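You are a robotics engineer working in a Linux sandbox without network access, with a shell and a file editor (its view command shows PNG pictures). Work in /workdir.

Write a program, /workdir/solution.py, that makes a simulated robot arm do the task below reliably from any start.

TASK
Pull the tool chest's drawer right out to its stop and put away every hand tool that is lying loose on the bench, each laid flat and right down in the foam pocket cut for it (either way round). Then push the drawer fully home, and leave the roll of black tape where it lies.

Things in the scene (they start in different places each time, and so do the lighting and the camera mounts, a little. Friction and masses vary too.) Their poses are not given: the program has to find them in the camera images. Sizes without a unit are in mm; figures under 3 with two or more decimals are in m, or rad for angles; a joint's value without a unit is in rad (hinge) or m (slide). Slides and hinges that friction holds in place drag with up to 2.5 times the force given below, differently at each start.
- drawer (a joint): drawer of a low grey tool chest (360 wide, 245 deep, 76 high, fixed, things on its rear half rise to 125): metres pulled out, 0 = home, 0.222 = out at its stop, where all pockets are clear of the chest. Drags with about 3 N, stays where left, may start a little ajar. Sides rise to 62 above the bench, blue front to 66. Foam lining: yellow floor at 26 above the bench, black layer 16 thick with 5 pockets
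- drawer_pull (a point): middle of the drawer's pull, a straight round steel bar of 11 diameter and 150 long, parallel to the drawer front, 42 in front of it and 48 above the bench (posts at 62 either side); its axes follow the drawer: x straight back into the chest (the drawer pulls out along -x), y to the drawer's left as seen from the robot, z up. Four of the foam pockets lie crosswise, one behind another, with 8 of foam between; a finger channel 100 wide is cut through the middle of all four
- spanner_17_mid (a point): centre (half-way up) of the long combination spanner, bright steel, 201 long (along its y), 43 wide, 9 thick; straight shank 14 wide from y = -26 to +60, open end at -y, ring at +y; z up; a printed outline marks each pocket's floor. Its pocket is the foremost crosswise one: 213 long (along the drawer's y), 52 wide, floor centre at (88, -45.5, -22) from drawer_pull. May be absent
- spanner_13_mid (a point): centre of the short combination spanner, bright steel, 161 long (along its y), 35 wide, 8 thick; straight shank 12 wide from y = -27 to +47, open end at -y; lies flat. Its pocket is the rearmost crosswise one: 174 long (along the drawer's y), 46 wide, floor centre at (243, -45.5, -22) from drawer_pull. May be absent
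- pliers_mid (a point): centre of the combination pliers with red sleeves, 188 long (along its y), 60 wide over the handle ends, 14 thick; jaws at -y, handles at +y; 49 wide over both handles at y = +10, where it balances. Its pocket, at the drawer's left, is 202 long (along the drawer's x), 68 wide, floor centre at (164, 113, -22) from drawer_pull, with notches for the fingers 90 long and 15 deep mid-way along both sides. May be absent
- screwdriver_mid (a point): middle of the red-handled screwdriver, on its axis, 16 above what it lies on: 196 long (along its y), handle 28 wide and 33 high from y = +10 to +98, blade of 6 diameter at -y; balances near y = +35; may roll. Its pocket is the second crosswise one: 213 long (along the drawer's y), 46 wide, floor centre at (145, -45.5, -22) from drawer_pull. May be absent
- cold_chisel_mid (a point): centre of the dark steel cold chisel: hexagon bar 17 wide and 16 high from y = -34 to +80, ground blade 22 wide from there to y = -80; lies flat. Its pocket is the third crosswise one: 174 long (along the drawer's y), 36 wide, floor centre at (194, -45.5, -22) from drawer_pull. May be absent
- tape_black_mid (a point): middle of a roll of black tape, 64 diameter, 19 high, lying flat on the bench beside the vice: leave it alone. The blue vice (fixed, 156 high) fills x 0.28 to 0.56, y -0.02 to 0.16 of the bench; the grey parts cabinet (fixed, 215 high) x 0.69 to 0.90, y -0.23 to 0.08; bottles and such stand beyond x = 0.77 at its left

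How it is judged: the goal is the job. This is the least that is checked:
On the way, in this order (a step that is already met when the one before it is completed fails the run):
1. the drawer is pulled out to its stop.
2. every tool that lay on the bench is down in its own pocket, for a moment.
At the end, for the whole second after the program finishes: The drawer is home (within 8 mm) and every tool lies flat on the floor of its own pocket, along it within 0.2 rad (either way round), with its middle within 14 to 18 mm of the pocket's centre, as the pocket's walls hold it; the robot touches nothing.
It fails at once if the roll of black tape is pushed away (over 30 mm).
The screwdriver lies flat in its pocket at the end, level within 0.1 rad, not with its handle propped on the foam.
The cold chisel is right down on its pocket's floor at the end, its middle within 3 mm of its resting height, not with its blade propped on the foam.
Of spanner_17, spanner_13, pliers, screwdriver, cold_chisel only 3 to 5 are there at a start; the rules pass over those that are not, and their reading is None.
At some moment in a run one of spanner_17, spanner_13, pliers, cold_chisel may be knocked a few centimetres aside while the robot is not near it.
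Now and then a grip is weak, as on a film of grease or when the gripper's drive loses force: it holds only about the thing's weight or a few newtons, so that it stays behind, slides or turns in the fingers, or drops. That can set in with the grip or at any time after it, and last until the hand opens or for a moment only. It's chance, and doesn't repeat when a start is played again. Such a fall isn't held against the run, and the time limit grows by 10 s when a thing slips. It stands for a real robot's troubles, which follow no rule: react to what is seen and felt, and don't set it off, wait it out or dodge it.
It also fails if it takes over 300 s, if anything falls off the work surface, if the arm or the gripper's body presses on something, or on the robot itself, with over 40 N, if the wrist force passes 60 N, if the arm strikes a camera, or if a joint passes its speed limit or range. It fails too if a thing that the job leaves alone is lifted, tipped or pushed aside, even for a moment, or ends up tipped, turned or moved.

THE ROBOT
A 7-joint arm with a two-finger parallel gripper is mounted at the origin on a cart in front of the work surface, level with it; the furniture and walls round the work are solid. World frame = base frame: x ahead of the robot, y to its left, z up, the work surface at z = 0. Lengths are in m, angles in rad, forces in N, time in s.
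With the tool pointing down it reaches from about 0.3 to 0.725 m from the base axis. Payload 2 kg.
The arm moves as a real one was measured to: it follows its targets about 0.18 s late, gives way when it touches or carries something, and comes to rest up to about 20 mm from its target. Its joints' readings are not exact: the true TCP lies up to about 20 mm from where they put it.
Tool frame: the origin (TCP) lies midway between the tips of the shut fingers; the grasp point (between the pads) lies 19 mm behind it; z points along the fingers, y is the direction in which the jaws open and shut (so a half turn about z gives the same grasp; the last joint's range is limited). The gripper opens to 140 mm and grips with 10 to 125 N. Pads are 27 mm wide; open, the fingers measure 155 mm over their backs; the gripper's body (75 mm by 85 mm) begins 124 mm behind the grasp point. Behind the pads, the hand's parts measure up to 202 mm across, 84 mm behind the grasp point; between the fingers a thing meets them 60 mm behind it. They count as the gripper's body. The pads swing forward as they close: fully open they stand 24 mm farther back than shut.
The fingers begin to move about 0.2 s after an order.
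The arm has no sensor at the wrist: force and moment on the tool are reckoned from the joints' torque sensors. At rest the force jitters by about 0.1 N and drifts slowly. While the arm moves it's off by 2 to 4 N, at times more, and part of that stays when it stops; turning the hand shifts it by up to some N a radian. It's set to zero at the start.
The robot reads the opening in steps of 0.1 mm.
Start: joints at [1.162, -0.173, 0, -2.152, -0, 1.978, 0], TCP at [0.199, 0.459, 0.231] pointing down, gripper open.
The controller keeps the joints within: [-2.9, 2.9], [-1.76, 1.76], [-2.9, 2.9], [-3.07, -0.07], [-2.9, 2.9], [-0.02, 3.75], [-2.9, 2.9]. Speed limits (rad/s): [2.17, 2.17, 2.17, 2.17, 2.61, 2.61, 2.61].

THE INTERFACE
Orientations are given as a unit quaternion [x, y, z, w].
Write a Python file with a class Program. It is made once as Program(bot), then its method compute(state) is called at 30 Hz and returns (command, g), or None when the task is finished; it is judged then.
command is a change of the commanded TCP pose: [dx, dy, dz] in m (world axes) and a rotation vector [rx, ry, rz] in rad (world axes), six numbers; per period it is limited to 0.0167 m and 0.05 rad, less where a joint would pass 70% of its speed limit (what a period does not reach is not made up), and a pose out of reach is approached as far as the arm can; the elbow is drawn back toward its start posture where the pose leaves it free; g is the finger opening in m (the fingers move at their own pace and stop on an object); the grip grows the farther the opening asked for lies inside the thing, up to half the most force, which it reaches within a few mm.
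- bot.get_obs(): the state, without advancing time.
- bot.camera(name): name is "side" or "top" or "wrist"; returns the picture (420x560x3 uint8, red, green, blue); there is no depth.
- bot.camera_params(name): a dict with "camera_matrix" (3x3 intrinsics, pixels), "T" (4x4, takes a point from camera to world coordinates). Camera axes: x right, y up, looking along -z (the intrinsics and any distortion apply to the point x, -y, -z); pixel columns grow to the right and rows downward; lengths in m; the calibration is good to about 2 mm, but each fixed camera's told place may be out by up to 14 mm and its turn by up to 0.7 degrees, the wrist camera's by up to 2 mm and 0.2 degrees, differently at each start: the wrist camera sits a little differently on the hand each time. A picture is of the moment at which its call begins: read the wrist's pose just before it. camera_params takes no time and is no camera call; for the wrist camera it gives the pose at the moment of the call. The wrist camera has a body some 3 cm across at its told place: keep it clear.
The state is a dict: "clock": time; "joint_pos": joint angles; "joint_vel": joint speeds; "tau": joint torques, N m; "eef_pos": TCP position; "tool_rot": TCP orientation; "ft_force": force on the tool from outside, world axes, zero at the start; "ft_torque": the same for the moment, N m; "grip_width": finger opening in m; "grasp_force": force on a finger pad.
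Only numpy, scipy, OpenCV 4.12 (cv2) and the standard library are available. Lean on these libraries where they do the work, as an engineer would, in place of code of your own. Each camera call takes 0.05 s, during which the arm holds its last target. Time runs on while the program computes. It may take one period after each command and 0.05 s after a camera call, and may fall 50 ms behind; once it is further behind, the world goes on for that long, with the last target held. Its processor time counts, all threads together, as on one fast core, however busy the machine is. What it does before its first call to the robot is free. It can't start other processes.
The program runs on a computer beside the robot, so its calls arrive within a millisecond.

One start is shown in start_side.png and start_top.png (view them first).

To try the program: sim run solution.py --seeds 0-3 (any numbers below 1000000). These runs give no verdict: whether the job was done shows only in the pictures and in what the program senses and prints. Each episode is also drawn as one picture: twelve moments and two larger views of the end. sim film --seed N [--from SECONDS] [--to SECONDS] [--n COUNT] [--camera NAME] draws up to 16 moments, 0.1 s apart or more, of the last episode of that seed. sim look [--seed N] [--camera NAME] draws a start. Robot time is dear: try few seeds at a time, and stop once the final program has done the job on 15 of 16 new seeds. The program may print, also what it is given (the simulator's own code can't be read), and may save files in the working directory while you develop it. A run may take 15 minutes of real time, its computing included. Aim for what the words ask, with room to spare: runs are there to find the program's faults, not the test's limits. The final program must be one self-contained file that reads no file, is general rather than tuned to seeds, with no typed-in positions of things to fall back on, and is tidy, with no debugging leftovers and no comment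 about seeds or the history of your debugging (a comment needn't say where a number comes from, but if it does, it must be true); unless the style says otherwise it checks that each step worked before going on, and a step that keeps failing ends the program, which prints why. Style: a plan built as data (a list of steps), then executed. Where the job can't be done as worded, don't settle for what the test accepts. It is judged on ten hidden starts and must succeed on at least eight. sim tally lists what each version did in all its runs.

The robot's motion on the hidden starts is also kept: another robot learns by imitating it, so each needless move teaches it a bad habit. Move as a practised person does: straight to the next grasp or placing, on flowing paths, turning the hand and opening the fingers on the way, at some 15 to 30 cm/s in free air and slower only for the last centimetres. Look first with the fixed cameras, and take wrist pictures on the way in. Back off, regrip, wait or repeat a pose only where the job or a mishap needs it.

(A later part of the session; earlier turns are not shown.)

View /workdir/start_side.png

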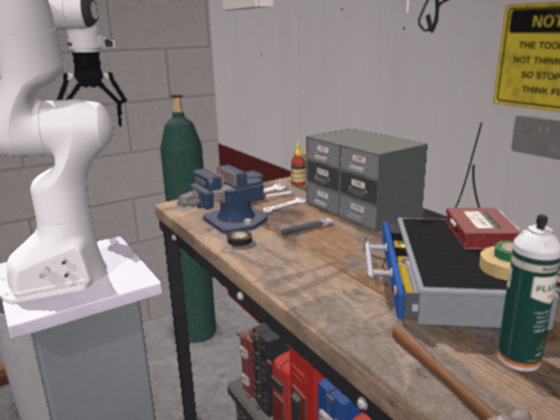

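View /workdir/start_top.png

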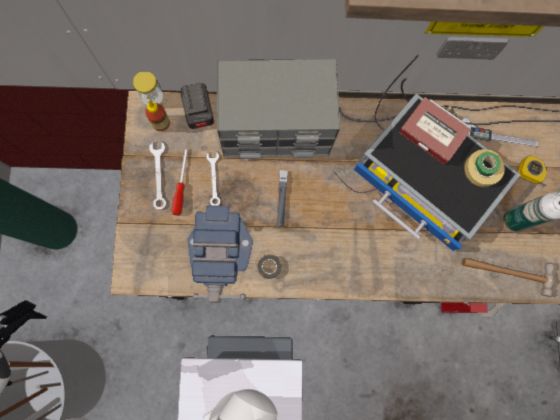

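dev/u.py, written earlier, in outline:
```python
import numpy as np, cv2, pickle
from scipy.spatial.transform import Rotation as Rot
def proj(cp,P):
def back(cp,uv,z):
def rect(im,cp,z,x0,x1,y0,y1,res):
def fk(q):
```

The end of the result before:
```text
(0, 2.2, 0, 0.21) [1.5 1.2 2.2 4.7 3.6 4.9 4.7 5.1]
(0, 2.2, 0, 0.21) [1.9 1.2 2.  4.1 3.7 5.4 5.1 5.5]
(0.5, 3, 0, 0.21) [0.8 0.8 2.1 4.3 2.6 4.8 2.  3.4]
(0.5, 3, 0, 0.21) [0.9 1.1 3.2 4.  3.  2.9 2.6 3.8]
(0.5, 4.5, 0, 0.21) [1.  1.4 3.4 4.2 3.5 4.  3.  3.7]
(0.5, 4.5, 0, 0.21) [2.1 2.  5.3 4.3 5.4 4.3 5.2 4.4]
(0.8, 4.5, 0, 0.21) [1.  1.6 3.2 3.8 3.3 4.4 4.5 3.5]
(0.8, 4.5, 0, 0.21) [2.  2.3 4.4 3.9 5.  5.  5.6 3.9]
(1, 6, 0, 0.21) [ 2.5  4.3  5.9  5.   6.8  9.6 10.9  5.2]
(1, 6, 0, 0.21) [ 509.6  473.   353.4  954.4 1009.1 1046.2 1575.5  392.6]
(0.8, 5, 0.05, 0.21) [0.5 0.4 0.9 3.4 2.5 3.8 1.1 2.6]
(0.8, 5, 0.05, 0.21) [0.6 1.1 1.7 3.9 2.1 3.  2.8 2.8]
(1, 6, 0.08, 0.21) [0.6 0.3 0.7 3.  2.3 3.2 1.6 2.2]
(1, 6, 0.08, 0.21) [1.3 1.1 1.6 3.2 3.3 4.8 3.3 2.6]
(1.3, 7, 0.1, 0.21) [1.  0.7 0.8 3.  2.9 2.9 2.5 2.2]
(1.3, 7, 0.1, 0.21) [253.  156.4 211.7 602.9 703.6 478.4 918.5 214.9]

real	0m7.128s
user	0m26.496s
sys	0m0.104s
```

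```bash
cd /workdir/dev; cat >> u.py <<'E'
def orect(im,cp,pose,x0,x1,y0,y1,res,grid=.01):
    """model frame picture: x right, y down"""
    X,Y=np.meshgrid(np.arange(x0,x1-1e-9,res),np.arange(y0,y1-1e-9,res));c,s=np.cos(pose[3]),np.sin(pose[3])
    uv=proj(cp,np.stack([pose[0]+c*X-s*Y,pose[1]+s*X+c*Y,X*0+pose[2]],-1)).astype('f4')
    r=cv2.remap(im,uv[...,0],uv[...,1],cv2.INTER_CUBIC)[...,::-1].copy()
    if grid:
      for x in np.arange(np.ceil(x0/grid),x1/grid):
        for y in np.arange(np.ceil(y0/grid),y1/grid): cv2.circle(r,(int(round((x*grid-x0)/res)),int(round((y*grid-y0)/res))),2 if x%5==0 and y%5==0 else 1,(0,0,255) if x==0 or y==0 else (255,0,0),-1)
    return r
def tri(views):
    A=np.zeros((3,3));b=np.zeros(3)
    for cp,uv in views:
        o=cp['T'][:3,3];d=back(cp,uv,0)-o;d/=np.linalg.norm(d);M=np.eye(3)-np.outer(d,d);A+=M;b+=M@o
    return np.linalg.solve(A,b)
E
python3 -c "
from u import *
w1=[i for i in pickle.load(open('e1.pkl','rb'))[1] if i[0]=='wrist'];w2=pickle.load(open('e2.pkl','rb'))[1]
print('slide rear top L',tri([(w1[8][2],(95,128)),(w1[9][2],(404,158)),(w2[8][2],(442,217))]))
print('slide rear top R',tri([(w1[8][2],(175,130)),(w1[9][2],(478,159)),(w2[8][2],(495,221))]))
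print('anvil rear L',tri([(w1[8][2],(63,108)),(w1[9][2],(373,136)),(w2[8][2],(412,188))]))
print('ring',tri([(w1[8][2],(205,155)),(w1[9][2],(417,175)),(w1[6][2],(45,146))]))
im,cp=w2[4][1:3]
cv2.imwrite('a.png',orect(im,cp,[.370,-.3096,.038,-.616],-.02,.31,-.19,.19,.00025))
"
```

View /workdir/dev/a.png

```text
slide rear top L [0.5407 0.0349 0.1445]
slide rear top R [0.5433 0.0893 0.1302]
anvil rear L [0.5246 0.0119 0.1398]
ring [0.5726 0.0865 0.0046]
```

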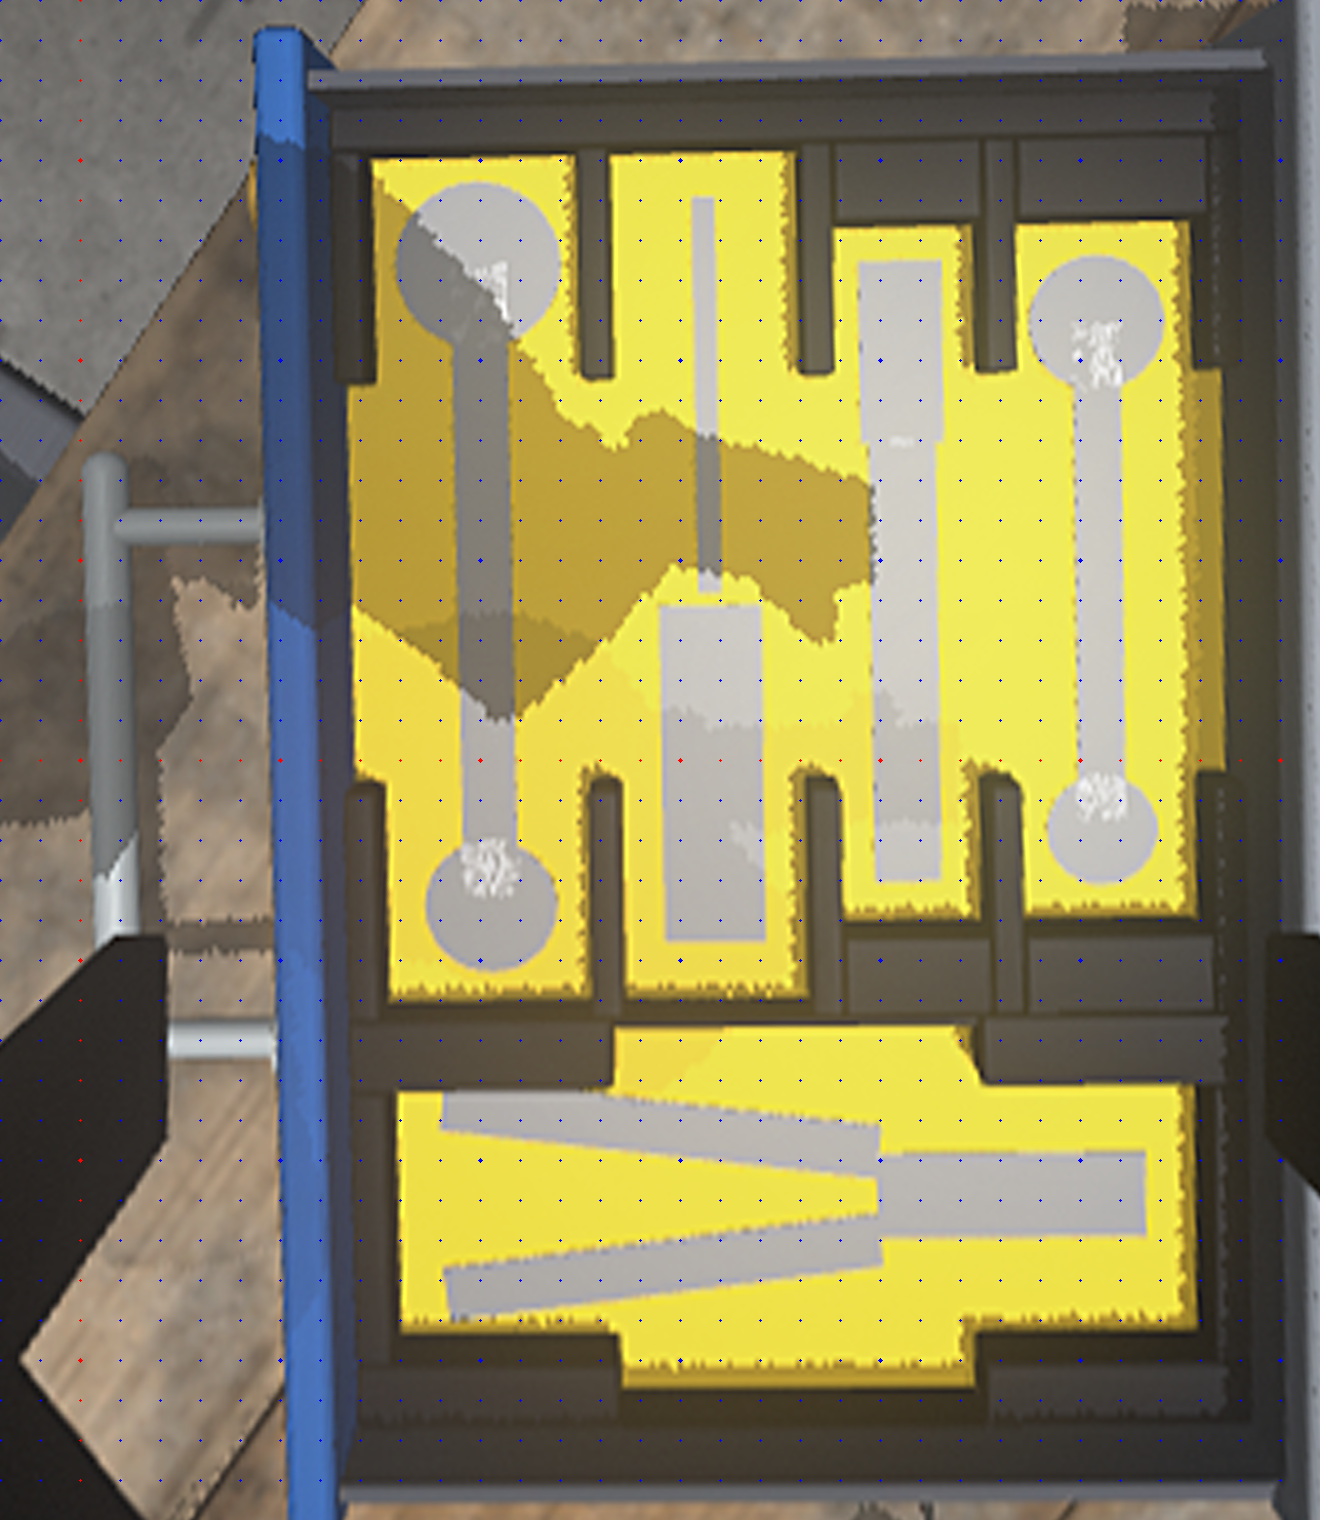

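```bash
cd /workdir; cat > dev/part1.py <<'E'
"""Open the tool chest's drawer, lay each loose tool in its pocket, shut the drawer.

The top camera says roughly where things are. On the way in to each grasp or
placing, the thing's outline is fitted to wrist pictures; that gives its place and,
from its apparent size, its height in the arm's own slightly wrong coordinates.

A pose is [x, y, z, yaw]; that of a thing seen by a camera has its pitch added.
"""
from dataclasses import dataclass

import cv2
import numpy as np
from scipy.signal import lfilter
from scipy.spatial.transform import Rotation

cv2.setNumThreads(1)

MM = 0.001
UP = np.array([0.0, 0.0, 1.0, 0.0])


def turn(angle):
    c, s = np.cos(angle), np.sin(angle)
    return np.array([[c, -s, 0.0], [s, c, 0.0], [0.0, 0.0, 1.0]])


def compose(frame, local):
    """The pose that is `local` in `frame`."""
    return np.r_[frame[:3] + turn(frame[3]) @ local[:3], frame[3] + local[3]]


def relative(frame, pose):
    """`pose` as seen from `frame`."""
    return np.r_[turn(-frame[3]) @ (pose[:3] - frame[:3]), pose[3] - frame[3]]


def wrap(angle, period=2 * np.pi):
    return (angle + period / 2) % period - period / 2


# ---------------------------------------------------------------- outlines

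# An ink weighs log red, green and blue so that a material outshines what lies round it.
STEEL, RED, DARK, YELLOW, BLUE, MAT = range(6)
INKS = np.array([[-0.9, 0.0, 1.6], [1.0, -1.0, 0.0], [-1.8, 0.0, 1.4],
                 [0.2, 0.4, -0.4], [-0.6, 0.0, 0.6], [0.0, -0.4, 0.0]], np.float32)


def edge(ink, corners, height, far_height=None, step=4.0):
    """Sample a polyline (mm) that has `ink` on its left.

    Rows: x, y, z seen from the outer side, z seen from the inner side, outward normal, ink.
    """
    corners = np.asarray(corners, float)
    run = np.r_[0, np.cumsum(np.linalg.norm(np.diff(corners, axis=0), axis=1))]
    count = max(1, round(run[-1] / step))
    at = (np.arange(count) + 0.5) * run[-1] / count
    xy = np.c_[np.interp(at, run, corners[:, 0]), np.interp(at, run, corners[:, 1])]
    along = np.diff(corners, axis=0)[np.searchsorted(run, at) - 1]
    along /= np.linalg.norm(along, axis=1, keepdims=True)
    heights = np.tile([height, height if far_height is None else far_height], (count, 1))
    return np.c_[xy * MM, heights * MM, along[:, 1], -along[:, 0], np.full(count, ink)]


def arc(x, radius, start, stop):
    angles = np.radians(np.linspace(start, stop, 24))
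    return np.c_[x + radius * np.cos(angles), radius * np.sin(angles)]


def both_sides(*edges):
    """Edges together with their mirror images in the x axis."""
    half = np.vstack(edges)
    return np.vstack([half, half * [1, -1, 1, 1, 1, -1, 1]])


def spanner_outline(length, head, ring, shank, top):
    jaw, end = 0.58 * head, length / 2
    centre = end - 0.82 * head
    return both_sides(
        edge(STEEL, arc(centre, head, 42, 128), top, step=2.5),
        edge(STEEL, [(centre - 0.3 * head, jaw), (end - 2, jaw)], top, step=3),
        edge(STEEL, [(centre - 0.42 * head, 0), (centre - 0.36 * head, 0.8 * jaw)], top, step=3),
        edge(STEEL, [(centre - 1.5 * head, shank), (2.2 * ring - end, shank)], top, step=7),
        edge(STEEL, arc(ring - end, ring, 35, 180), top, step=2.5),
        edge(STEEL, arc(ring - end, 0.61 * ring, 180, 0), top, step=2.5))


def pliers_outline():
    return both_sides(
        edge(STEEL, [(94, 1), (93, 4), (78, 9), (64, 12.3), (23, 11.2)], 10),
        edge(RED, [(20, 13), (-1, 22), (-25, 27.2), (-49, 29.2), (-69, 27.6), (-91, 22.6)], 7, step=6),
        edge(RED, [(-92, 21), (-93.6, 13)], 7, step=2),
        edge(RED, [(-91, 11.6), (-69, 16.2), (-49, 17.8), (-25, 15.8), (-1, 10.6), (16, 4)], 7, step=6),
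        edge(RED, [(20.5, 4), (22, 11)], 10, step=2))


def screwdriver_outline():
    return both_sides(
        edge(STEEL, [(98, 0), (98, 1.5)], 16, step=0.7),
        edge(STEEL, [(92, 2.8), (0, 2.8)], 16, step=7),
        edge(RED, [(-3, 3), (-3.5, 7), (-12, 11.5), (-28, 10.8), (-56, 14.3), (-88, 14.3), (-97, 10)], 16),
        edge(RED, [(-98, 8), (-98, 0)], 16, step=1.5))


def chisel_outline():
    return both_sides(
        edge(STEEL, [(80, 0), (80, 9)], 8, step=2),
        edge(STEEL, [(78, 10.6), (49, 10.2)], 10),
        edge(STEEL, [(47.5, 7), (47.5, 0)], 14, step=2),
        edge(DARK, [(32, 8.5), (-75, 8.5)], 8),
        edge(DARK, [(-80, 5.5), (-80, 0)], 8, step=1.2))


@dataclass(frozen=True, eq=False)
class Tool:
    """A tool's frame is under its middle, with x toward its working end. Sizes in mm."""
    name: str
    outline: np.ndarray
    length: float
    width: float
    hold: float         # x at which it is gripped
    waist: float        # its width between the pads
    tips: float         # height of the fingertips over what it lies on
    pocket: tuple       # x, y (from the pull), length, width
    crosswise: bool = True


TOOLS = [
    Tool("long spanner", spanner_outline(201, 21.5, 17, 7, 8), 201, 43, 2, 14, 0, (88, -45.5, 213, 52)),
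    Tool("screwdriver", screwdriver_outline(), 196, 28, -30, 28, 4, (145, -45.5, 213, 46)),
    Tool("cold chisel", chisel_outline(), 160, 22, -2, 17, 1, (194, -45.5, 174, 36)),
    Tool("short spanner", spanner_outline(161, 17.5, 13.8, 5.7, 7), 161, 35, 2, 12, 0, (243, -45.5, 174, 46)),
    Tool("pliers", pliers_outline(), 188, 60, -8, 53, 0, (164, 113, 202, 68), crosswise=False),
]

# The drawer's frame is on the bench under the middle of the pull, x into the chest.
# The chest's frame is the drawer's when that is home.
TRAVEL, PULL_HEIGHT, FLOOR_HEIGHT, FOAM_HEIGHT = 222 * MM, 48 * MM, 26 * MM, 42 * MM


def pockets_outline():
    def wall(*corners):
        return edge(YELLOW, corners, FOAM_HEIGHT / MM, FLOOR_HEIGHT / MM, step=6)

    walls = []
    for tool in TOOLS:
        x, y, length, width = tool.pocket
        gap, side, end = 53, width / 2, length / 2
        for way in (1, -1):
            corners = way * np.array([(gap, -side), (end, -side), (end, side), (gap, side)])
            walls.append(wall(*(corners @ turn(np.pi / 2 * tool.crosswise)[:2, :2].T + (x, y))))
    return np.vstack(walls)


POCKETS = pockets_outline()
PULL = both_sides(
    edge(STEEL, [(5.5, 0), (5.5, 54)], 48, step=6),
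    edge(STEEL, [(8, 57.5), (34, 57.5)], 48),
    edge(STEEL, [(34, 66.5), (8, 66.5)], 48),
    edge(STEEL, arc(0, 5.5, 0, 180) + (0, 75), 48, step=2),
    edge(STEEL, [(-5.5, 74), (-5.5, 0)], 48, step=6),
    edge(BLUE, [(54, 0), (54, 168)], 66, step=12),
    edge(BLUE, [(52, 173), (44, 173)], 66, step=3))
CHEST = both_sides(edge(MAT, [(170, 168), (66, 168), (66, 0)], 76, step=8))


# ------------------------------------------------------------------ vision

def placed(points, pose):
    """Points of a thing's frame in the world."""
    c, s = np.cos(pose[4]), np.sin(pose[4])
    pitch = np.array([[c, 0, -s], [0, 1, 0], [s, 0, c]])
    return points @ (turn(pose[3]) @ pitch).T + pose[:3]


def hand_mask(shape, opening):
    """The pixels of a wrist picture that the hand leaves free."""
    shut = [[(259, 229), (260, 290), (255, 425), (-5, 425), (-5, 385), (172, 277), (213, 275), (216, 256), (241, 229)],
            [(256, 229), (255, 290), (240, 425), (565, 425), (565, 425), (335, 277), (292, 275), (286, 256), (275, 229)]]
    half = [[(238, 230), (239, 290), (215, 345), (-5, 425), (-5, 365), (135, 277), (172, 275), (175, 256), (220, 230)]]
    del half, shut
    free = np.full(shape, 1, np.uint8)
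    spread = opening / MM
    left = np.array([(261, 229), (270, 286), (252, 328), (246, 425), (-99, 425), (-99, 430), (-20, 425),
                     (186, 278), (214, 277), (216, 257), (236, 256), (243, 229)], float)
    left[:, 0] -= spread * np.array([0.8, 0.98, 1.1, 1.05, 0, 0, 1.3, 1.05, 1.2, 1.2, 1.05, 0.8])
    right = np.array([(254, 229), (240, 268), (245, 290), (222, 350), (214, 425), (640, 425), (530, 425),
                      (320, 277), (288, 277), (272, 257), (273, 229)], float)
    right[:, 0] += spread * np.array([0.82, 1.1, 1.1, 1.15, 1.2, 0, 1.3, 1.05, 1.05, 1.05, 0.82])
    for finger in (left, right):
        cv2.fillPoly(free, [finger.round().astype(np.int32)], 0)
    free[400:] = 0
    return free


@dataclass
class Fit:
    pose: np.ndarray
    score: float        # share of the visible outline that is found in the picture
    seen: float         # share of the outline that is in view


class View:
    """One picture with its camera; finds outlines in it."""
    LOG = np.log(np.arange(256, dtype=np.float32) + 20)
    DIRECTIONS = 16

    def __init__(self, image, matrix, camera, free=None, contrast=0.1):
        self.image = cv2.LUT(image, self.LOG)
        self.matrix, self.camera, self.contrast = matrix, camera, contrast
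        self.free = np.ones(image.shape[:2], np.uint8) if free is None else free

    def project(self, points):
        local = (points - self.camera[:3, 3]) @ self.camera[:3, :3] * [1, -1, -1]
        return local[..., :2] / np.maximum(local[..., 2:], 0.01) * np.diag(self.matrix)[:2] + self.matrix[:2, 2]

    def sample(self, pixels):
        """Log colours at the pixels, and whether they are in view."""
        pixels = pixels.astype(np.float32)
        return (cv2.remap(self.image, pixels, None, cv2.INTER_LINEAR, borderMode=cv2.BORDER_REPLICATE),
                cv2.remap(self.free, pixels, None, cv2.INTER_NEAREST) > 0)

    def points(self, outline, pose):
        """The outline in its own frame, at the heights at which this camera sees it."""
        eye = relative(pose, np.r_[self.camera[:3, 3], 0])[:2]
        outside = ((eye - outline[:, :2]) * outline[:, 4:6]).sum(axis=1) > 0
        return np.c_[outline[:, :2], np.where(outside, outline[:, 2], outline[:, 3])]

    def search(self, outline, centre, reach, yaws, cell, count=3):
        """The best few coarse poses within `reach` (x, y) of `centre`, by oriented edge matching."""
        pad = int(np.linalg.norm(outline[:, :2], axis=1).max() / cell) + 2
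        half = np.ceil(np.broadcast_to(reach, 2) / cell).astype(int)
        axes = [centre[i] + cell * np.arange(-half[i] - pad, half[i] + pad + 1) for i in (0, 1)]
        grid = np.stack(np.meshgrid(*axes, [centre[2] + outline[:, 3].mean()], indexing="ij"), axis=-1)
        colours, free = self.sample(self.project(grid[:, :, 0]))
        free = cv2.erode(free.astype(np.uint8), None) > 0
        responses = {}
        for ink in np.unique(outline[:, 6]).astype(int):
            shade = colours @ INKS[ink] / (-4 * self.contrast)
            gx, gy = cv2.Sobel(shade, -1, 0, 1), cv2.Sobel(shade, -1, 1, 0)
            scale = 1 / np.maximum(cv2.magnitude(gx, gy), 1.5)
            for k in range(self.DIRECTIONS):
                angle = 2 * np.pi * k / self.DIRECTIONS
                along = np.maximum((gx * float(np.cos(angle)) + gy * float(np.sin(angle))) * scale, 0)
                responses[ink, k] = np.where(free, 100 * along * along * along, 35).astype(np.int16)
        rows, columns = 2 * half + 1
        outline = outline[::max(1, len(outline) // 60)]
        found = []
        for yaw in yaws:
            cells = np.round(outline[:, :2] @ turn(yaw)[:2, :2].T / cell).astype(int) + pad
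            facing = np.round((np.arctan2(outline[:, 5], outline[:, 4]) + yaw) / (2 * np.pi) * self.DIRECTIONS)
            total = np.zeros((rows, columns), np.int16)
            for (i, j), ink, k in zip(cells.tolist(), outline[:, 6].tolist(), (facing % self.DIRECTIONS).tolist()):
                total += responses[ink, k][i:i + rows, j:j + columns]
            i, j = np.unravel_index(total.argmax(), total.shape)
            found.append((total[i, j], np.array([axes[0][i + pad], axes[1][j + pad], centre[2], yaw, 0.0])))
        return [pose for _, pose in sorted(found, key=lambda item: -item[0])[:count]]

    def fit(self, outline, guess, slack, spans=(6, 4, 3, 2, 2)):
        """Pull the outline onto the nearest edges. `slack` is how far z and pitch are in doubt."""
        pose = guess.copy()
        stiffness = 1 / np.array([0.05, 0.05, slack[0], 0.5, slack[1]]) ** 2
        points = self.points(outline, pose)
        ahead = points + MM * np.c_[-outline[:, 5], outline[:, 4], np.zeros(len(outline))]
        inks, index = INKS[outline[:, 6].astype(int)], np.arange(len(outline))
        for span in spans:
            pixels = self.project(placed(points, pose))
            tangent = self.project(placed(ahead, pose)) - pixels
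            normal = tangent[:, ::-1] * [-1, 1] / (np.linalg.norm(tangent, axis=1, keepdims=True) + 1e-9)
            steps = np.arange(-span - 1.5, span + 1.6, 0.5)
            colours, free = self.sample(pixels[:, None] + steps[:, None] * normal[:, None])
            shade = np.einsum("psc,pc->ps", colours, inks)
            drop = (shade[:, :-4] - shade[:, 4:]) * (free[:, :-4] & free[:, 4:])
            steps, visible = steps[2:-2], free[:, len(steps) // 2 - 2] & free[:, len(steps) // 2 + 2]
            before, middle, after = drop[:, :-2], drop[:, 1:-1], drop[:, 2:]
            peaks = middle * (middle >= before) * (middle >= after)
            best = (peaks * np.exp(-0.5 * (steps[1:-1] / span) ** 2)).argmax(axis=1)
            before, middle, after = before[index, best], middle[index, best], after[index, best]
            miss = steps[best + 1] + 0.25 * (after - before) / np.maximum(2 * middle - before - after, 1e-6)
            strength = np.clip(peaks[index, best] / self.contrast - 0.5, 0, 1) * visible
            miss = np.clip(miss, -span, span)
            slope = np.stack([((self.project(placed(points, pose + 1e-4 * axis)) - pixels) * normal).sum(axis=1)
                              for axis in np.eye(5)], axis=1) / 1e-4
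            change = np.zeros(5)
            for _ in range(3):
                weight = strength / (1 + ((miss - slope @ change) / (0.35 * span)) ** 2) / 2
                change = np.linalg.solve(slope.T * weight @ slope + np.diag(stiffness),
                                         slope.T * weight @ miss + stiffness * (guess - pose))
            pose += change
        matched = strength * np.exp(-(miss - slope @ change) ** 4 / 4)
        return Fit(pose, matched.sum() / max(visible.sum(), 0.3 * len(outline)), visible.mean())

    def find(self, outline, centre, reach, yaws, cell, slack):
        fits = [self.fit(outline, pose, slack) for pose in self.search(outline, centre, reach, yaws, cell)]
        return max(fits, key=lambda fit: fit.score)
E
python3 - <<'E'
s=open('/workdir/dev/part1.py').read()
a=s.index("    shut = [[");b=s.index("    free = np.full(shape")
open('/workdir/dev/part1.py','w').write(s[:a]+s[b:])
E
cd dev; cat > t1.py <<'E'
from u import *
import part1 as S,time
w1=[i for i in pickle.load(open('e1.pkl','rb'))[1] if i[0]=='wrist'];w2=pickle.load(open('e2.pkl','rb'))[1]
def view(w): return S.View(w[1],w[2]['camera_matrix'],w[2]['T'],S.hand_mask((420,560),w[3]['grip_width']))
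def show(w,ol,pose,x0,x1,y0,y1,res):
    v=view(w);z=ol[:,3].mean();r=orect(w[1],w[2],pose[:4]+[0,0,z,0],x0,x1,y0,y1,res,0)
    P=back(w[2],v.project(S.placed(v.points(ol,pose),pose)),pose[2]+z);P=(P-pose[:3])@S.turn(pose[3])
    for p in P: cv2.circle(r,(int((p[0]-x0)/res*16),int((p[1]-y0)/res*16)),24,(0,200,0),-1,cv2.LINE_AA,4)
    return r
if __name__=='__main__':
  o=[]
  for w,k,c in [(w1[1],4,(.41,.285)),(w1[3],4,(.41,.285)),(w1[6],1,(.655,.27)),(w1[5],1,(.655,.27)),(w1[7],2,(.645,.17)),(w1[9],2,(.645,.17)),(w1[6],0,(.64,.1)),(w1[9],0,(.64,.1)),(w1[10],3,(.58,-.09)),(w2[11],3,(.58,-.09))]:
    t=time.time();v=view(w);ol=S.TOOLS[k].outline;f=v.find(ol,np.r_[c,0.],.04,np.arange(-.3,.31,.05),.0025,(.03,.01));print(k,f,time.time()-t)
    o.append(show(w,ol,f.pose,-.11,.11,-.035,.035,.00025))
  cv2.imwrite('a.png',np.vstack([np.hstack(o[j:j+2]) for j in range(0,10,2)]))
  o=[]
  for w,ol,c in [(w2[0],S.PULL,(.54,-.43)),(w2[1],S.PULL,(.54,-.43)),(w2[3],S.PULL,(.37,-.31)),(w2[4],S.POCKETS,(.37,-.31)),(w2[5],S.POCKETS,(.37,-.31)),(w2[6],S.POCKETS,(.37,-.31)),(w2[7],S.POCKETS,(.37,-.31)),(w2[17],S.POCKETS,(.37,-.31)),(w2[4],S.PULL,(.37,-.31)),(w2[0],S.CHEST,(.56,-.45)),(w2[4],S.CHEST,(.56,-.45)),(w2[19],S.CHEST,(.56,-.45))]:
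    t=time.time();v=view(w);f=v.find(ol,np.r_[c,0.01],.03,np.arange(-.7,-.5,.025),.003,(.03,.003));print(f,time.time()-t)
    im=w[1][...,::-1].copy();im[v.free==0]=im[v.free==0]//2+np.array([60,0,60],'u1')
    for p in v.project(S.placed(v.points(ol,f.pose),f.pose)): cv2.circle(im,(int(p[0]*16),int(p[1]*16)),20,(0,0,255),-1,cv2.LINE_AA,4)
    o.append(im)
  cv2.imwrite('b.png',np.vstack([np.hstack(o[j:j+3]) for j in range(0,12,3)]))
E
python3 t1.py
```

View /workdir/dev/a.png

View /workdir/dev/b.png

```text
4 Fit(pose=array([ 0.4318,  0.2787,  0.0108,  0.035 , -0.0002]), score=np.float64(0.8973079614819992), seen=np.float64(1.0)) 0.019263267517089844
4 Fit(pose=array([0.4308, 0.2793, 0.0097, 0.037 , 0.0019]), score=np.float64(0.8533063379187428), seen=np.float64(0.921875)) 0.012389421463012695
1 Fit(pose=array([ 0.6774,  0.2516,  0.0033,  0.0367, -0.002 ]), score=np.float64(0.9936498389216474), seen=np.float64(1.0)) 0.012557744979858398
1 Fit(pose=array([ 0.68  ,  0.249 , -0.0004,  0.0314, -0.0038]), score=np.float64(0.9884514383797358), seen=np.float64(1.0)) 0.012679338455200195
2 Fit(pose=array([ 0.6467,  0.1614,  0.0115,  0.0826, -0.0028]), score=np.float64(0.8664022171081497), seen=np.float64(0.7553191489361702)) 0.013031721115112305
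2 Fit(pose=array([ 0.6455,  0.1486,  0.0098,  0.0966, -0.0004]), score=np.float64(0.89882747981451), seen=np.float64(1.0)) 0.01228475570678711
0 Fit(pose=array([ 0.6544,  0.0912,  0.0107, -0.046 , -0.002 ]), score=np.float64(0.9240152526220258), seen=np.float64(0.6884057971014492)) 0.012981653213500977
0 Fit(pose=array([ 0.655 ,  0.081 ,  0.004 , -0.0256, -0.0004]), score=np.float64(0.9785615071022487), seen=np.float64(0.6594202898550725)) 0.012501239776611328
3 Fit(pose=array([ 0.604 , -0.1016,  0.0046,  0.0656, -0.0011]), score=np.float64(0.8871762445213152), seen=np.float64(1.0)) 0.013454198837280273
3 Fit(pose=array([ 0.6037, -0.1007,  0.0061,  0.0626, -0.0002]), score=np.float64(0.9266565449214177), seen=np.float64(0.7327586206896551)) 0.012944221496582031
Fit(pose=array([ 0.5448, -0.4305,  0.0056, -0.6298,  0.0001]), score=np.float64(0.981825253172179), seen=np.float64(0.7711864406779662)) 0.015165090560913086
Fit(pose=array([ 0.5458, -0.4272,  0.0064, -0.6272,  0.0002]), score=np.float64(0.9584416460275405), seen=np.float64(0.7627118644067796)) 0.013943195343017578
Fit(pose=array([ 0.384 , -0.3115,  0.004 , -0.6298,  0.0001]), score=np.float64(0.9546477822542264), seen=np.float64(0.8305084745762712)) 0.013053655624389648
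Fit(pose=array([ 0.3819, -0.3157,  0.0075, -0.6342,  0.0016]), score=np.float64(0.8623910300286378), seen=np.float64(0.991304347826087)) 0.016766786575317383
Fit(pose=array([ 0.3822, -0.3135,  0.0056, -0.6307,  0.0008]), score=np.float64(0.8066214752937404), seen=np.float64(0.8826086956521739)) 0.01716136932373047
Fit(pose=array([ 0.3829, -0.3117,  0.0067, -0.6333,  0.0004]), score=np.float64(0.7980899501801282), seen=np.float64(0.45217391304347826)) 0.01656174659729004
Fit(pose=array([ 0.385 , -0.3117,  0.0094, -0.6314,  0.0013]), score=np.float64(0.7704276661723363), seen=np.float64(0.5869565217391305)) 0.015894174575805664
Fit(pose=array([ 0.3827, -0.311 ,  0.0068, -0.6294,  0.0005]), score=np.float64(0.7705698693104135), seen=np.float64(0.4391304347826087)) 0.0159609317779541
Fit(pose=array([ 0.3821, -0.314 ,  0.0033, -0.6382,  0.0008]), score=np.float64(0.8801899039122497), seen=np.float64(0.8813559322033898)) 0.013059377670288086
Fit(pose=array([ 0.5604, -0.4353,  0.0101, -0.623 , -0.    ]), score=np.float64(0.9993945464397408), seen=np.float64(0.38235294117647056)) 0.012204885482788086
Fit(pose=array([ 0.5567, -0.4442,  0.0067, -0.6235,  0.0001]), score=np.float64(0.9951986218595039), seen=np.float64(0.6764705882352942)) 0.011626243591308594
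Fit(pose=array([ 0.5571, -0.4388,  0.01  , -0.6285,  0.0001]), score=np.float64(0.9945400498158696), seen=np.float64(0.4411764705882353)) 0.011175394058227539
```

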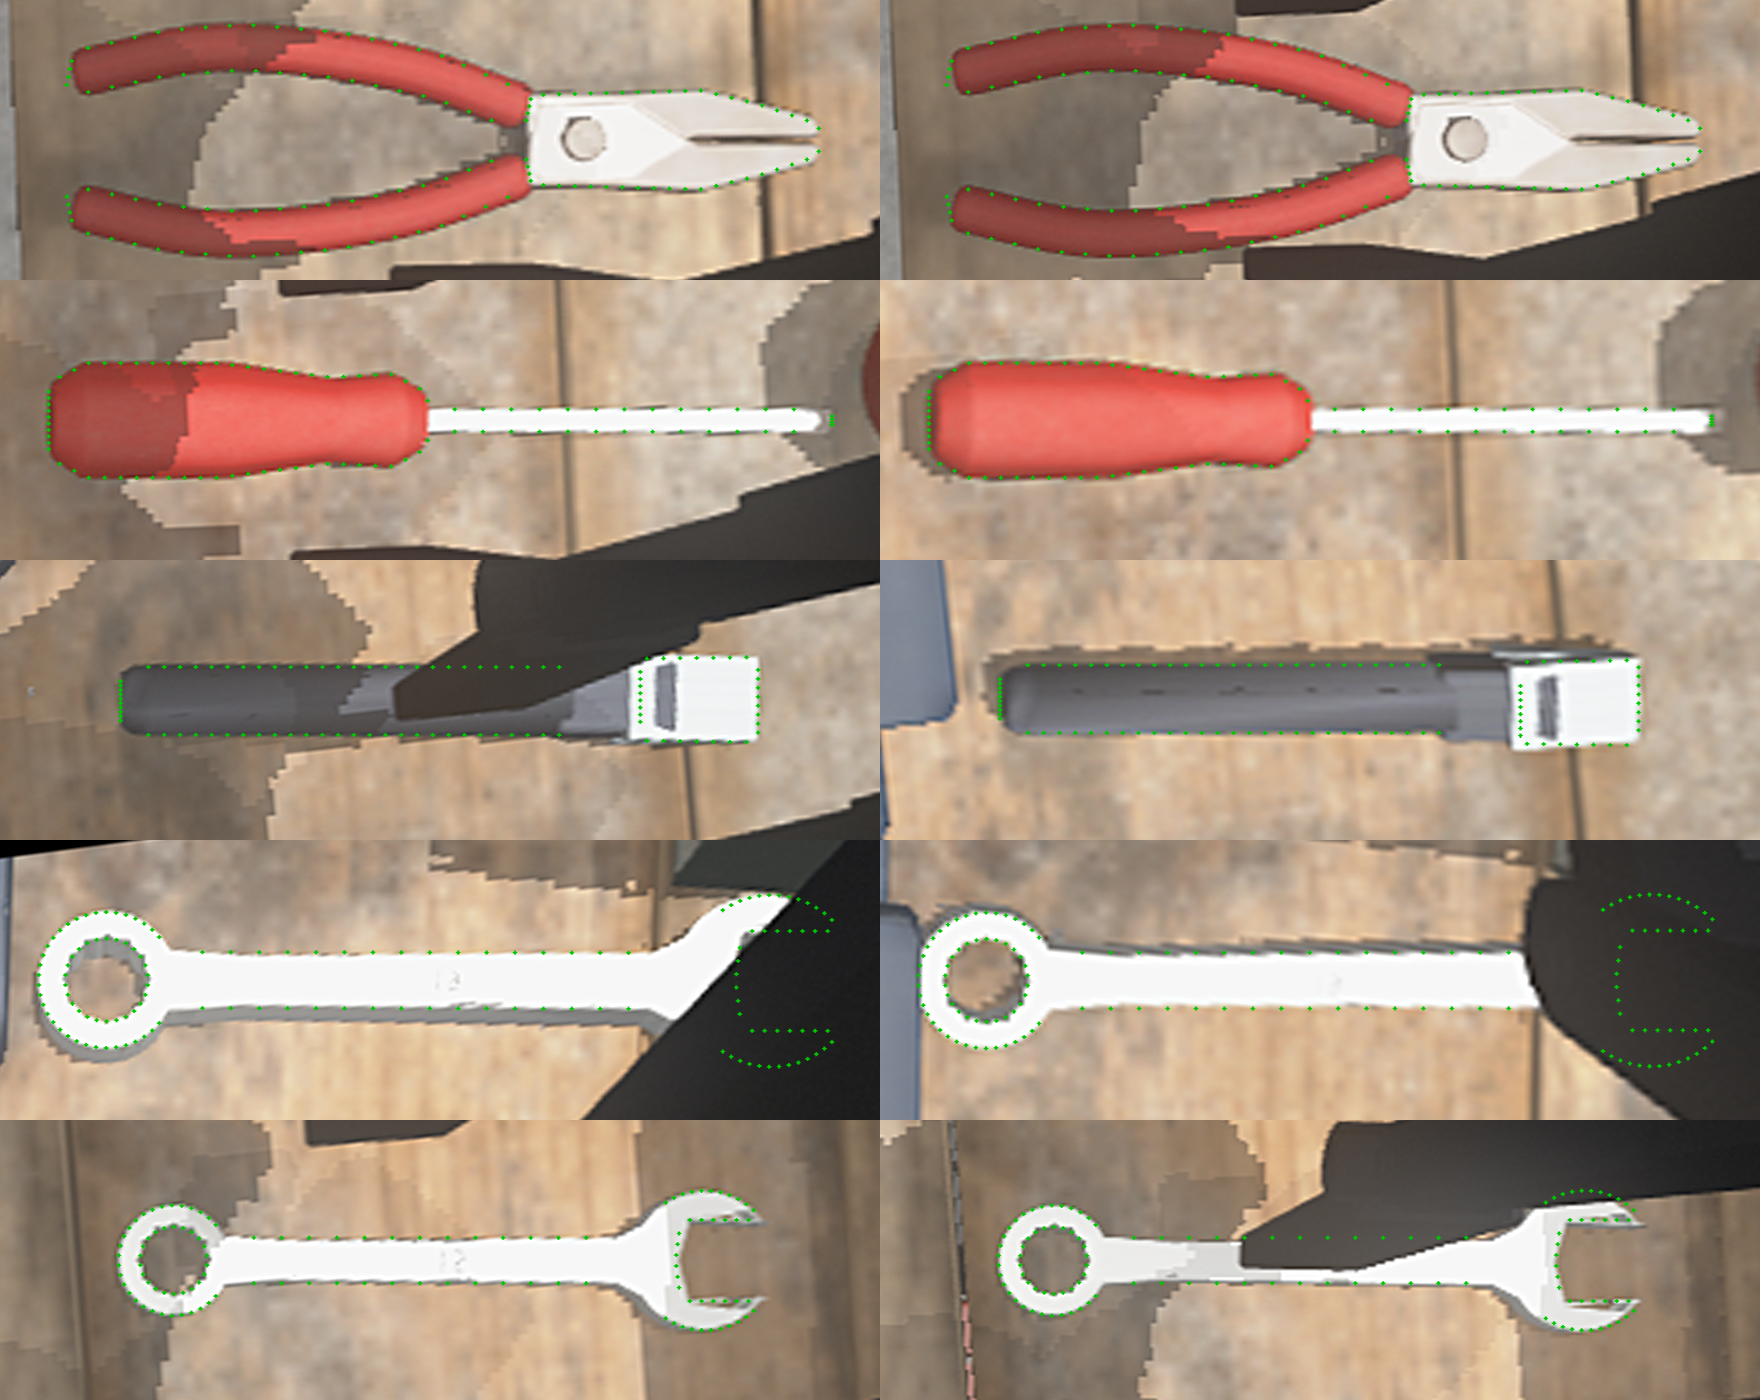

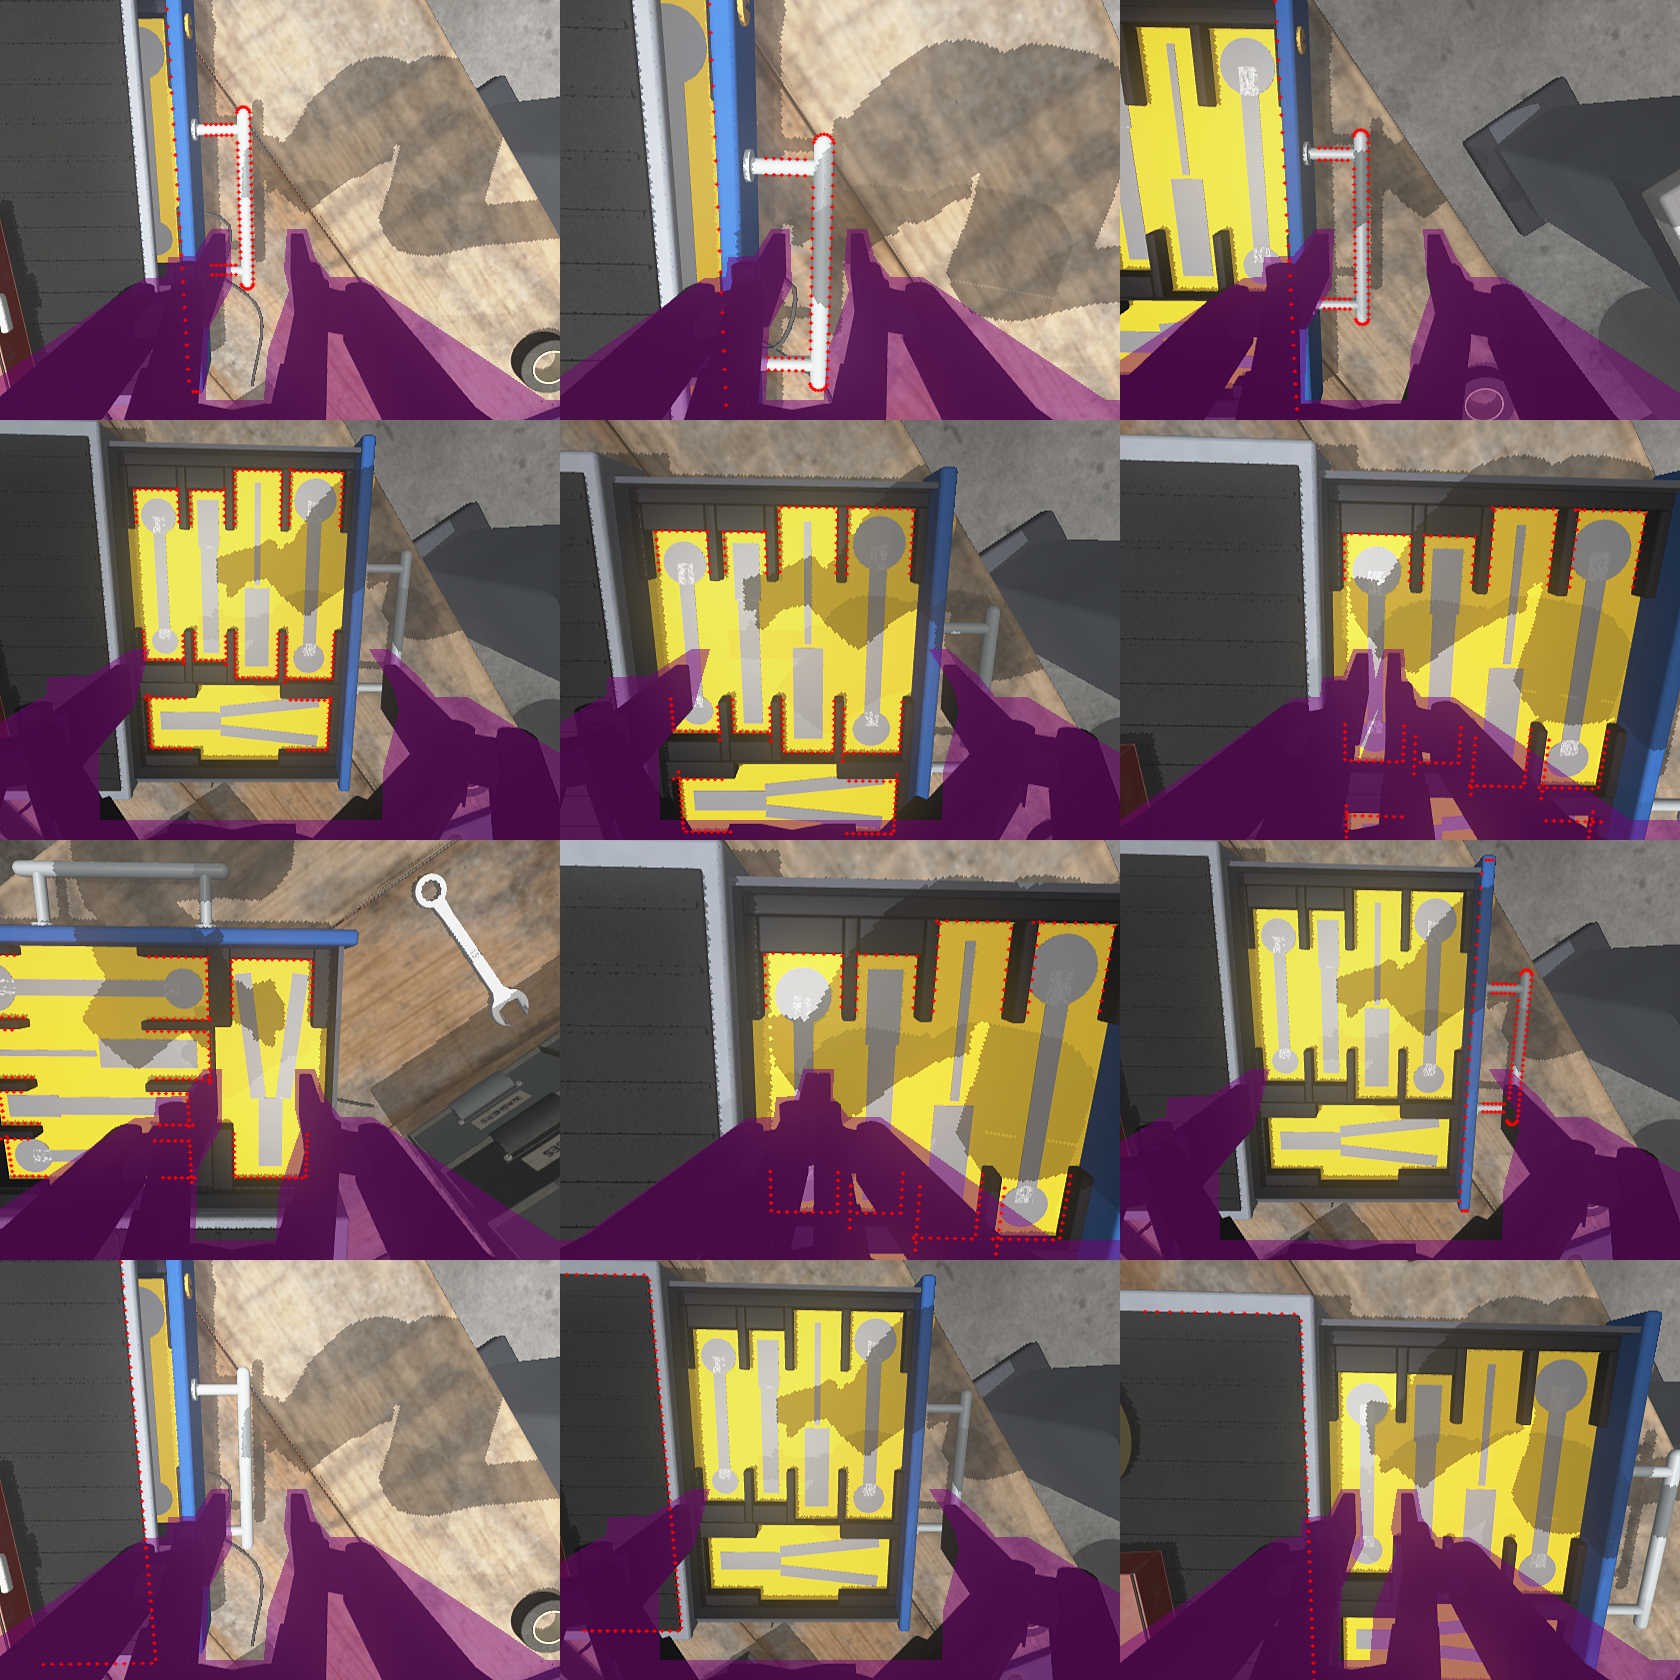

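```bash
cd /workdir/dev; cat > ba.py <<'E'
from t1 import *
from scipy.optimize import least_squares
def measure(w,ol,pose):
    v=view(w);pts=v.points(ol,pose);ah=pts+.001*np.c_[-ol[:,5],ol[:,4],0*ol[:,0]]
    px=v.project(S.placed(pts,pose));t=v.project(S.placed(ah,pose))-px;n=t[:,::-1]*[-1,1]/np.linalg.norm(t,axis=1,keepdims=True)
    st=np.arange(-4,4.1,.25);c,f=v.sample(px[:,None]+st[:,None]*n[:,None]);sh=np.einsum('psc,pc->ps',c,S.INKS[ol[:,6].astype(int)])
    d=sh[:,:-8]-sh[:,8:];b=d.argmax(1);ok=f.all(1)&(d.max(1)>.15)&(b>0)&(b<d.shape[1]-1)
    return pts[ok],(px+st[4:-4][b][:,None]*n)[ok],n[ok]
obs=[];init={}
def add(name,ws,ol,c,yaw):
    for w in ws:
        f=view(w).find(ol,np.r_[c,.007],.03,yaw+np.arange(-.1,.1,.025),.0025,(.03,.01))
        if f.score>.7: obs.append((name,w,*measure(w,ol,f.pose)));init[name]=f.pose[[0,1,3]]
add('pl',[w1[i] for i in(0,1,2,3)],S.TOOLS[4].outline,(.43,.28),.03)
add('sd',[w1[i] for i in(5,6,7,8)],S.TOOLS[1].outline,(.68,.25),.03)
add('ch',[w1[i] for i in(5,6,7,8,9)],S.TOOLS[2].outline,(.646,.16),.08)
add('s17',[w1[i] for i in(5,6,7,8,9)],S.TOOLS[0].outline,(.654,.09),-.04)
add('s13',[w1[9],w1[10],w1[8],w2[7],w2[8],w2[11]],S.TOOLS[3].outline,(.604,-.1),.06)
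add('pull',[w1[i] for i in(11,12,13,14)]+[w2[0],w2[1]],S.PULL,(.545,-.43),-.63)
add('dr',[w2[i] for i in(3,4,5,6,7,8,16,17,18,19)],S.POCKETS,(.382,-.312),-.63)
names=list(init);F0=np.eye(4);F0[2,3]=.3509
def res(x,mode,parts=False):
    o=[]
    for name,w,pts,px,n in obs:
        q=w[3]['joint_pos'];X=np.linalg.inv(fk(q))@w[2]['T'];D=np.eye(4);D[:3,:3]=Rot.from_rotvec(x[7:10]).as_matrix();D[:3,3]=x[10:13]
        dq=x[:7].copy(); dq[[1,3]]+=x[15]*w[3]['tau'][[1,3]]*1e-3
        K=w[2]['camera_matrix'].copy();K[:2,:2]*=1+x[14]
        p=x[16+3*names.index(name):][:3];uv=proj({'T':fk(q+dq)@X@D,'camera_matrix':K},S.placed(pts,np.r_[p[:2],0,p[2],0]))
        r=(uv-K[:2,2]);uv=K[:2,2]+r*(1+x[13]*(r**2).sum(1,keepdims=True)/378**2)
        o.append(((uv-px)*n).sum(1))
    if parts: return o
    return np.r_[np.concatenate(o),x[:16]/np.r_[[.02]*7,[.003]*3,[.002]*3,mode]]
if __name__=='__main__':
  for mode in([1e-6]*3,[.1,1e-6,1e-6],[.1,.02,1e-6],[.1,.02,1]):
    x0=np.r_[np.zeros(16),np.concatenate([init[n] for n in names])]
    r=least_squares(res,x0,args=(mode,),loss='soft_l1',f_scale=.7,x_scale=.01);print(r.cost,r.x[:7],r.x[7:13],r.x[13:16])
    print([(o[0],round(float(np.sqrt((e**2).mean())),2)) for o,e in zip(obs,res(r.x,mode,True))])
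    print([(fk(o[1][3]['joint_pos']+r.x[:7])@F0-fk(o[1][3]['joint_pos'])@F0)[:3,2:].T.ravel() for o in obs[::10]])
E
python3 ba.py
```

```text
694.9032560166695 [ 0.      0.0043  0.0101 -0.0085  0.0205 -0.0091 -0.0172] [-0.0004  0.0014  0.0005 -0.      0.      0.0008] [ 0. -0. -0.]
[('pl', 0.7), ('pl', 0.87), ('pl', 1.01), ('pl', 0.97), ('sd', 1.44), ('sd', 1.94), ('sd', 0.72), ('sd', 0.8), ('ch', 0.7), ('ch', 0.87), ('ch', 0.88), ('ch', 0.64), ('ch', 0.86), ('s17', 0.55), ('s17', 0.67), ('s17', 0.71), ('s17', 0.45), ('s17', 0.51), ('s13', 0.65), ('s13', 0.95), ('s13', 0.62), ('s13', 0.79), ('s13', 0.64), ('s13', 0.77), ('pull', 0.6), ('pull', 0.99), ('pull', 0.97), ('pull', 0.8), ('pull', 0.68), ('pull', 0.86), ('dr', 1.01), ('dr', 0.47), ('dr', 0.61), ('dr', 0.66), ('dr', 0.51), ('dr', 0.67), ('dr', 0.73), ('dr', 0.75), ('dr', 0.63)]
[array([-0.027 ,  0.0001,  0.0007, -0.0122,  0.0038, -0.0065]), array([-0.0272,  0.0139,  0.0005, -0.0118,  0.0089, -0.0074]), array([-0.0265,  0.0152, -0.    , -0.0102,  0.0102, -0.0076]), array([-0.0079,  0.0249,  0.0002, -0.0011,  0.0123, -0.0065])]
694.859234606818 [-0.      0.0044  0.01   -0.0085  0.0205 -0.0092 -0.0172] [-0.0004  0.0014  0.0005 -0.     -0.      0.0009] [ 0.0005 -0.     -0.    ]
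[('pl', 0.7), ('pl', 0.87), ('pl', 1.01), ('pl', 0.98), ('sd', 1.44), ('sd', 1.94), ('sd', 0.71), ('sd', 0.8), ('ch', 0.7), ('ch', 0.87), ('ch', 0.88), ('ch', 0.64), ('ch', 0.86), ('s17', 0.55), ('s17', 0.67), ('s17', 0.71), ('s17', 0.45), ('s17', 0.51), ('s13', 0.65), ('s13', 0.95), ('s13', 0.62), ('s13', 0.79), ('s13', 0.64), ('s13', 0.77), ('pull', 0.6), ('pull', 1.0), ('pull', 0.97), ('pull', 0.8), ('pull', 0.68), ('pull', 0.86), ('dr', 1.01), ('dr', 0.47), ('dr', 0.61), ('dr', 0.65), ('dr', 0.5), ('dr', 0.66), ('dr', 0.73), ('dr', 0.75), ('dr', 0.63)]
[array([-0.027 ,  0.    ,  0.0007, -0.0122,  0.0038, -0.0066]), array([-0.0273,  0.0139,  0.0005, -0.0118,  0.0089, -0.0075]), array([-0.0266,  0.0152, -0.    , -0.0102,  0.0101, -0.0077]), array([-0.0079,  0.025 ,  0.0002, -0.0011,  0.0123, -0.0065])]
693.64842317451 [-0.      0.0044  0.01   -0.0083  0.0205 -0.009  -0.0172] [-0.0004  0.0013  0.0005 -0.0001  0.      0.0001] [ 0.0004 -0.0021 -0.    ]
[('pl', 0.71), ('pl', 0.87), ('pl', 1.0), ('pl', 0.97), ('sd', 1.42), ('sd', 1.93), ('sd', 0.73), ('sd', 0.76), ('ch', 0.69), ('ch', 0.86), ('ch', 0.88), ('ch', 0.64), ('ch', 0.86), ('s17', 0.55), ('s17', 0.67), ('s17', 0.71), ('s17', 0.44), ('s17', 0.5), ('s13', 0.65), ('s13', 0.94), ('s13', 0.61), ('s13', 0.79), ('s13', 0.64), ('s13', 0.77), ('pull', 0.6), ('pull', 1.02), ('pull', 0.98), ('pull', 0.81), ('pull', 0.69), ('pull', 0.87), ('dr', 1.02), ('dr', 0.48), ('dr', 0.61), ('dr', 0.65), ('dr', 0.52), ('dr', 0.66), ('dr', 0.72), ('dr', 0.73), ('dr', 0.63)]
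[array([-0.0268,  0.0002,  0.0007, -0.0121,  0.0038, -0.0065]), array([-0.027 ,  0.014 ,  0.0005, -0.0117,  0.0089, -0.0074]), array([-0.0263,  0.0153, -0.    , -0.0101,  0.0102, -0.0075]), array([-0.0077,  0.0248,  0.0002, -0.001 ,  0.0122, -0.0064])]
673.0555238373038 [ 0.     -0.0065  0.0096 -0.0115  0.0199 -0.0075 -0.0167] [-0.0004  0.0016  0.0006  0.0001  0.0003  0.    ] [ 0.0023  0.0012 -0.1152]
[('pl', 0.69), ('pl', 0.89), ('pl', 1.05), ('pl', 1.01), ('sd', 1.42), ('sd', 1.94), ('sd', 0.67), ('sd', 0.75), ('ch', 0.68), ('ch', 0.86), ('ch', 0.85), ('ch', 0.62), ('ch', 0.83), ('s17', 0.54), ('s17', 0.66), ('s17', 0.7), ('s17', 0.43), ('s17', 0.49), ('s13', 0.66), ('s13', 0.93), ('s13', 0.61), ('s13', 0.8), ('s13', 0.67), ('s13', 0.73), ('pull', 0.61), ('pull', 1.01), ('pull', 0.96), ('pull', 0.78), ('pull', 0.69), ('pull', 0.83), ('dr', 0.92), ('dr', 0.43), ('dr', 0.62), ('dr', 0.61), ('dr', 0.5), ('dr', 0.6), ('dr', 0.7), ('dr', 0.68), ('dr', 0.61)]
[array([-0.0199,  0.0065,  0.0004, -0.0116,  0.0041, -0.0025]), array([-0.0179,  0.0163,  0.0002, -0.0098,  0.0091, -0.0015]), array([-0.0171,  0.0172, -0.    , -0.0093,  0.0099, -0.002 ]), array([-0.0005,  0.0188,  0.0001, -0.0003,  0.0113, -0.0025])]
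```

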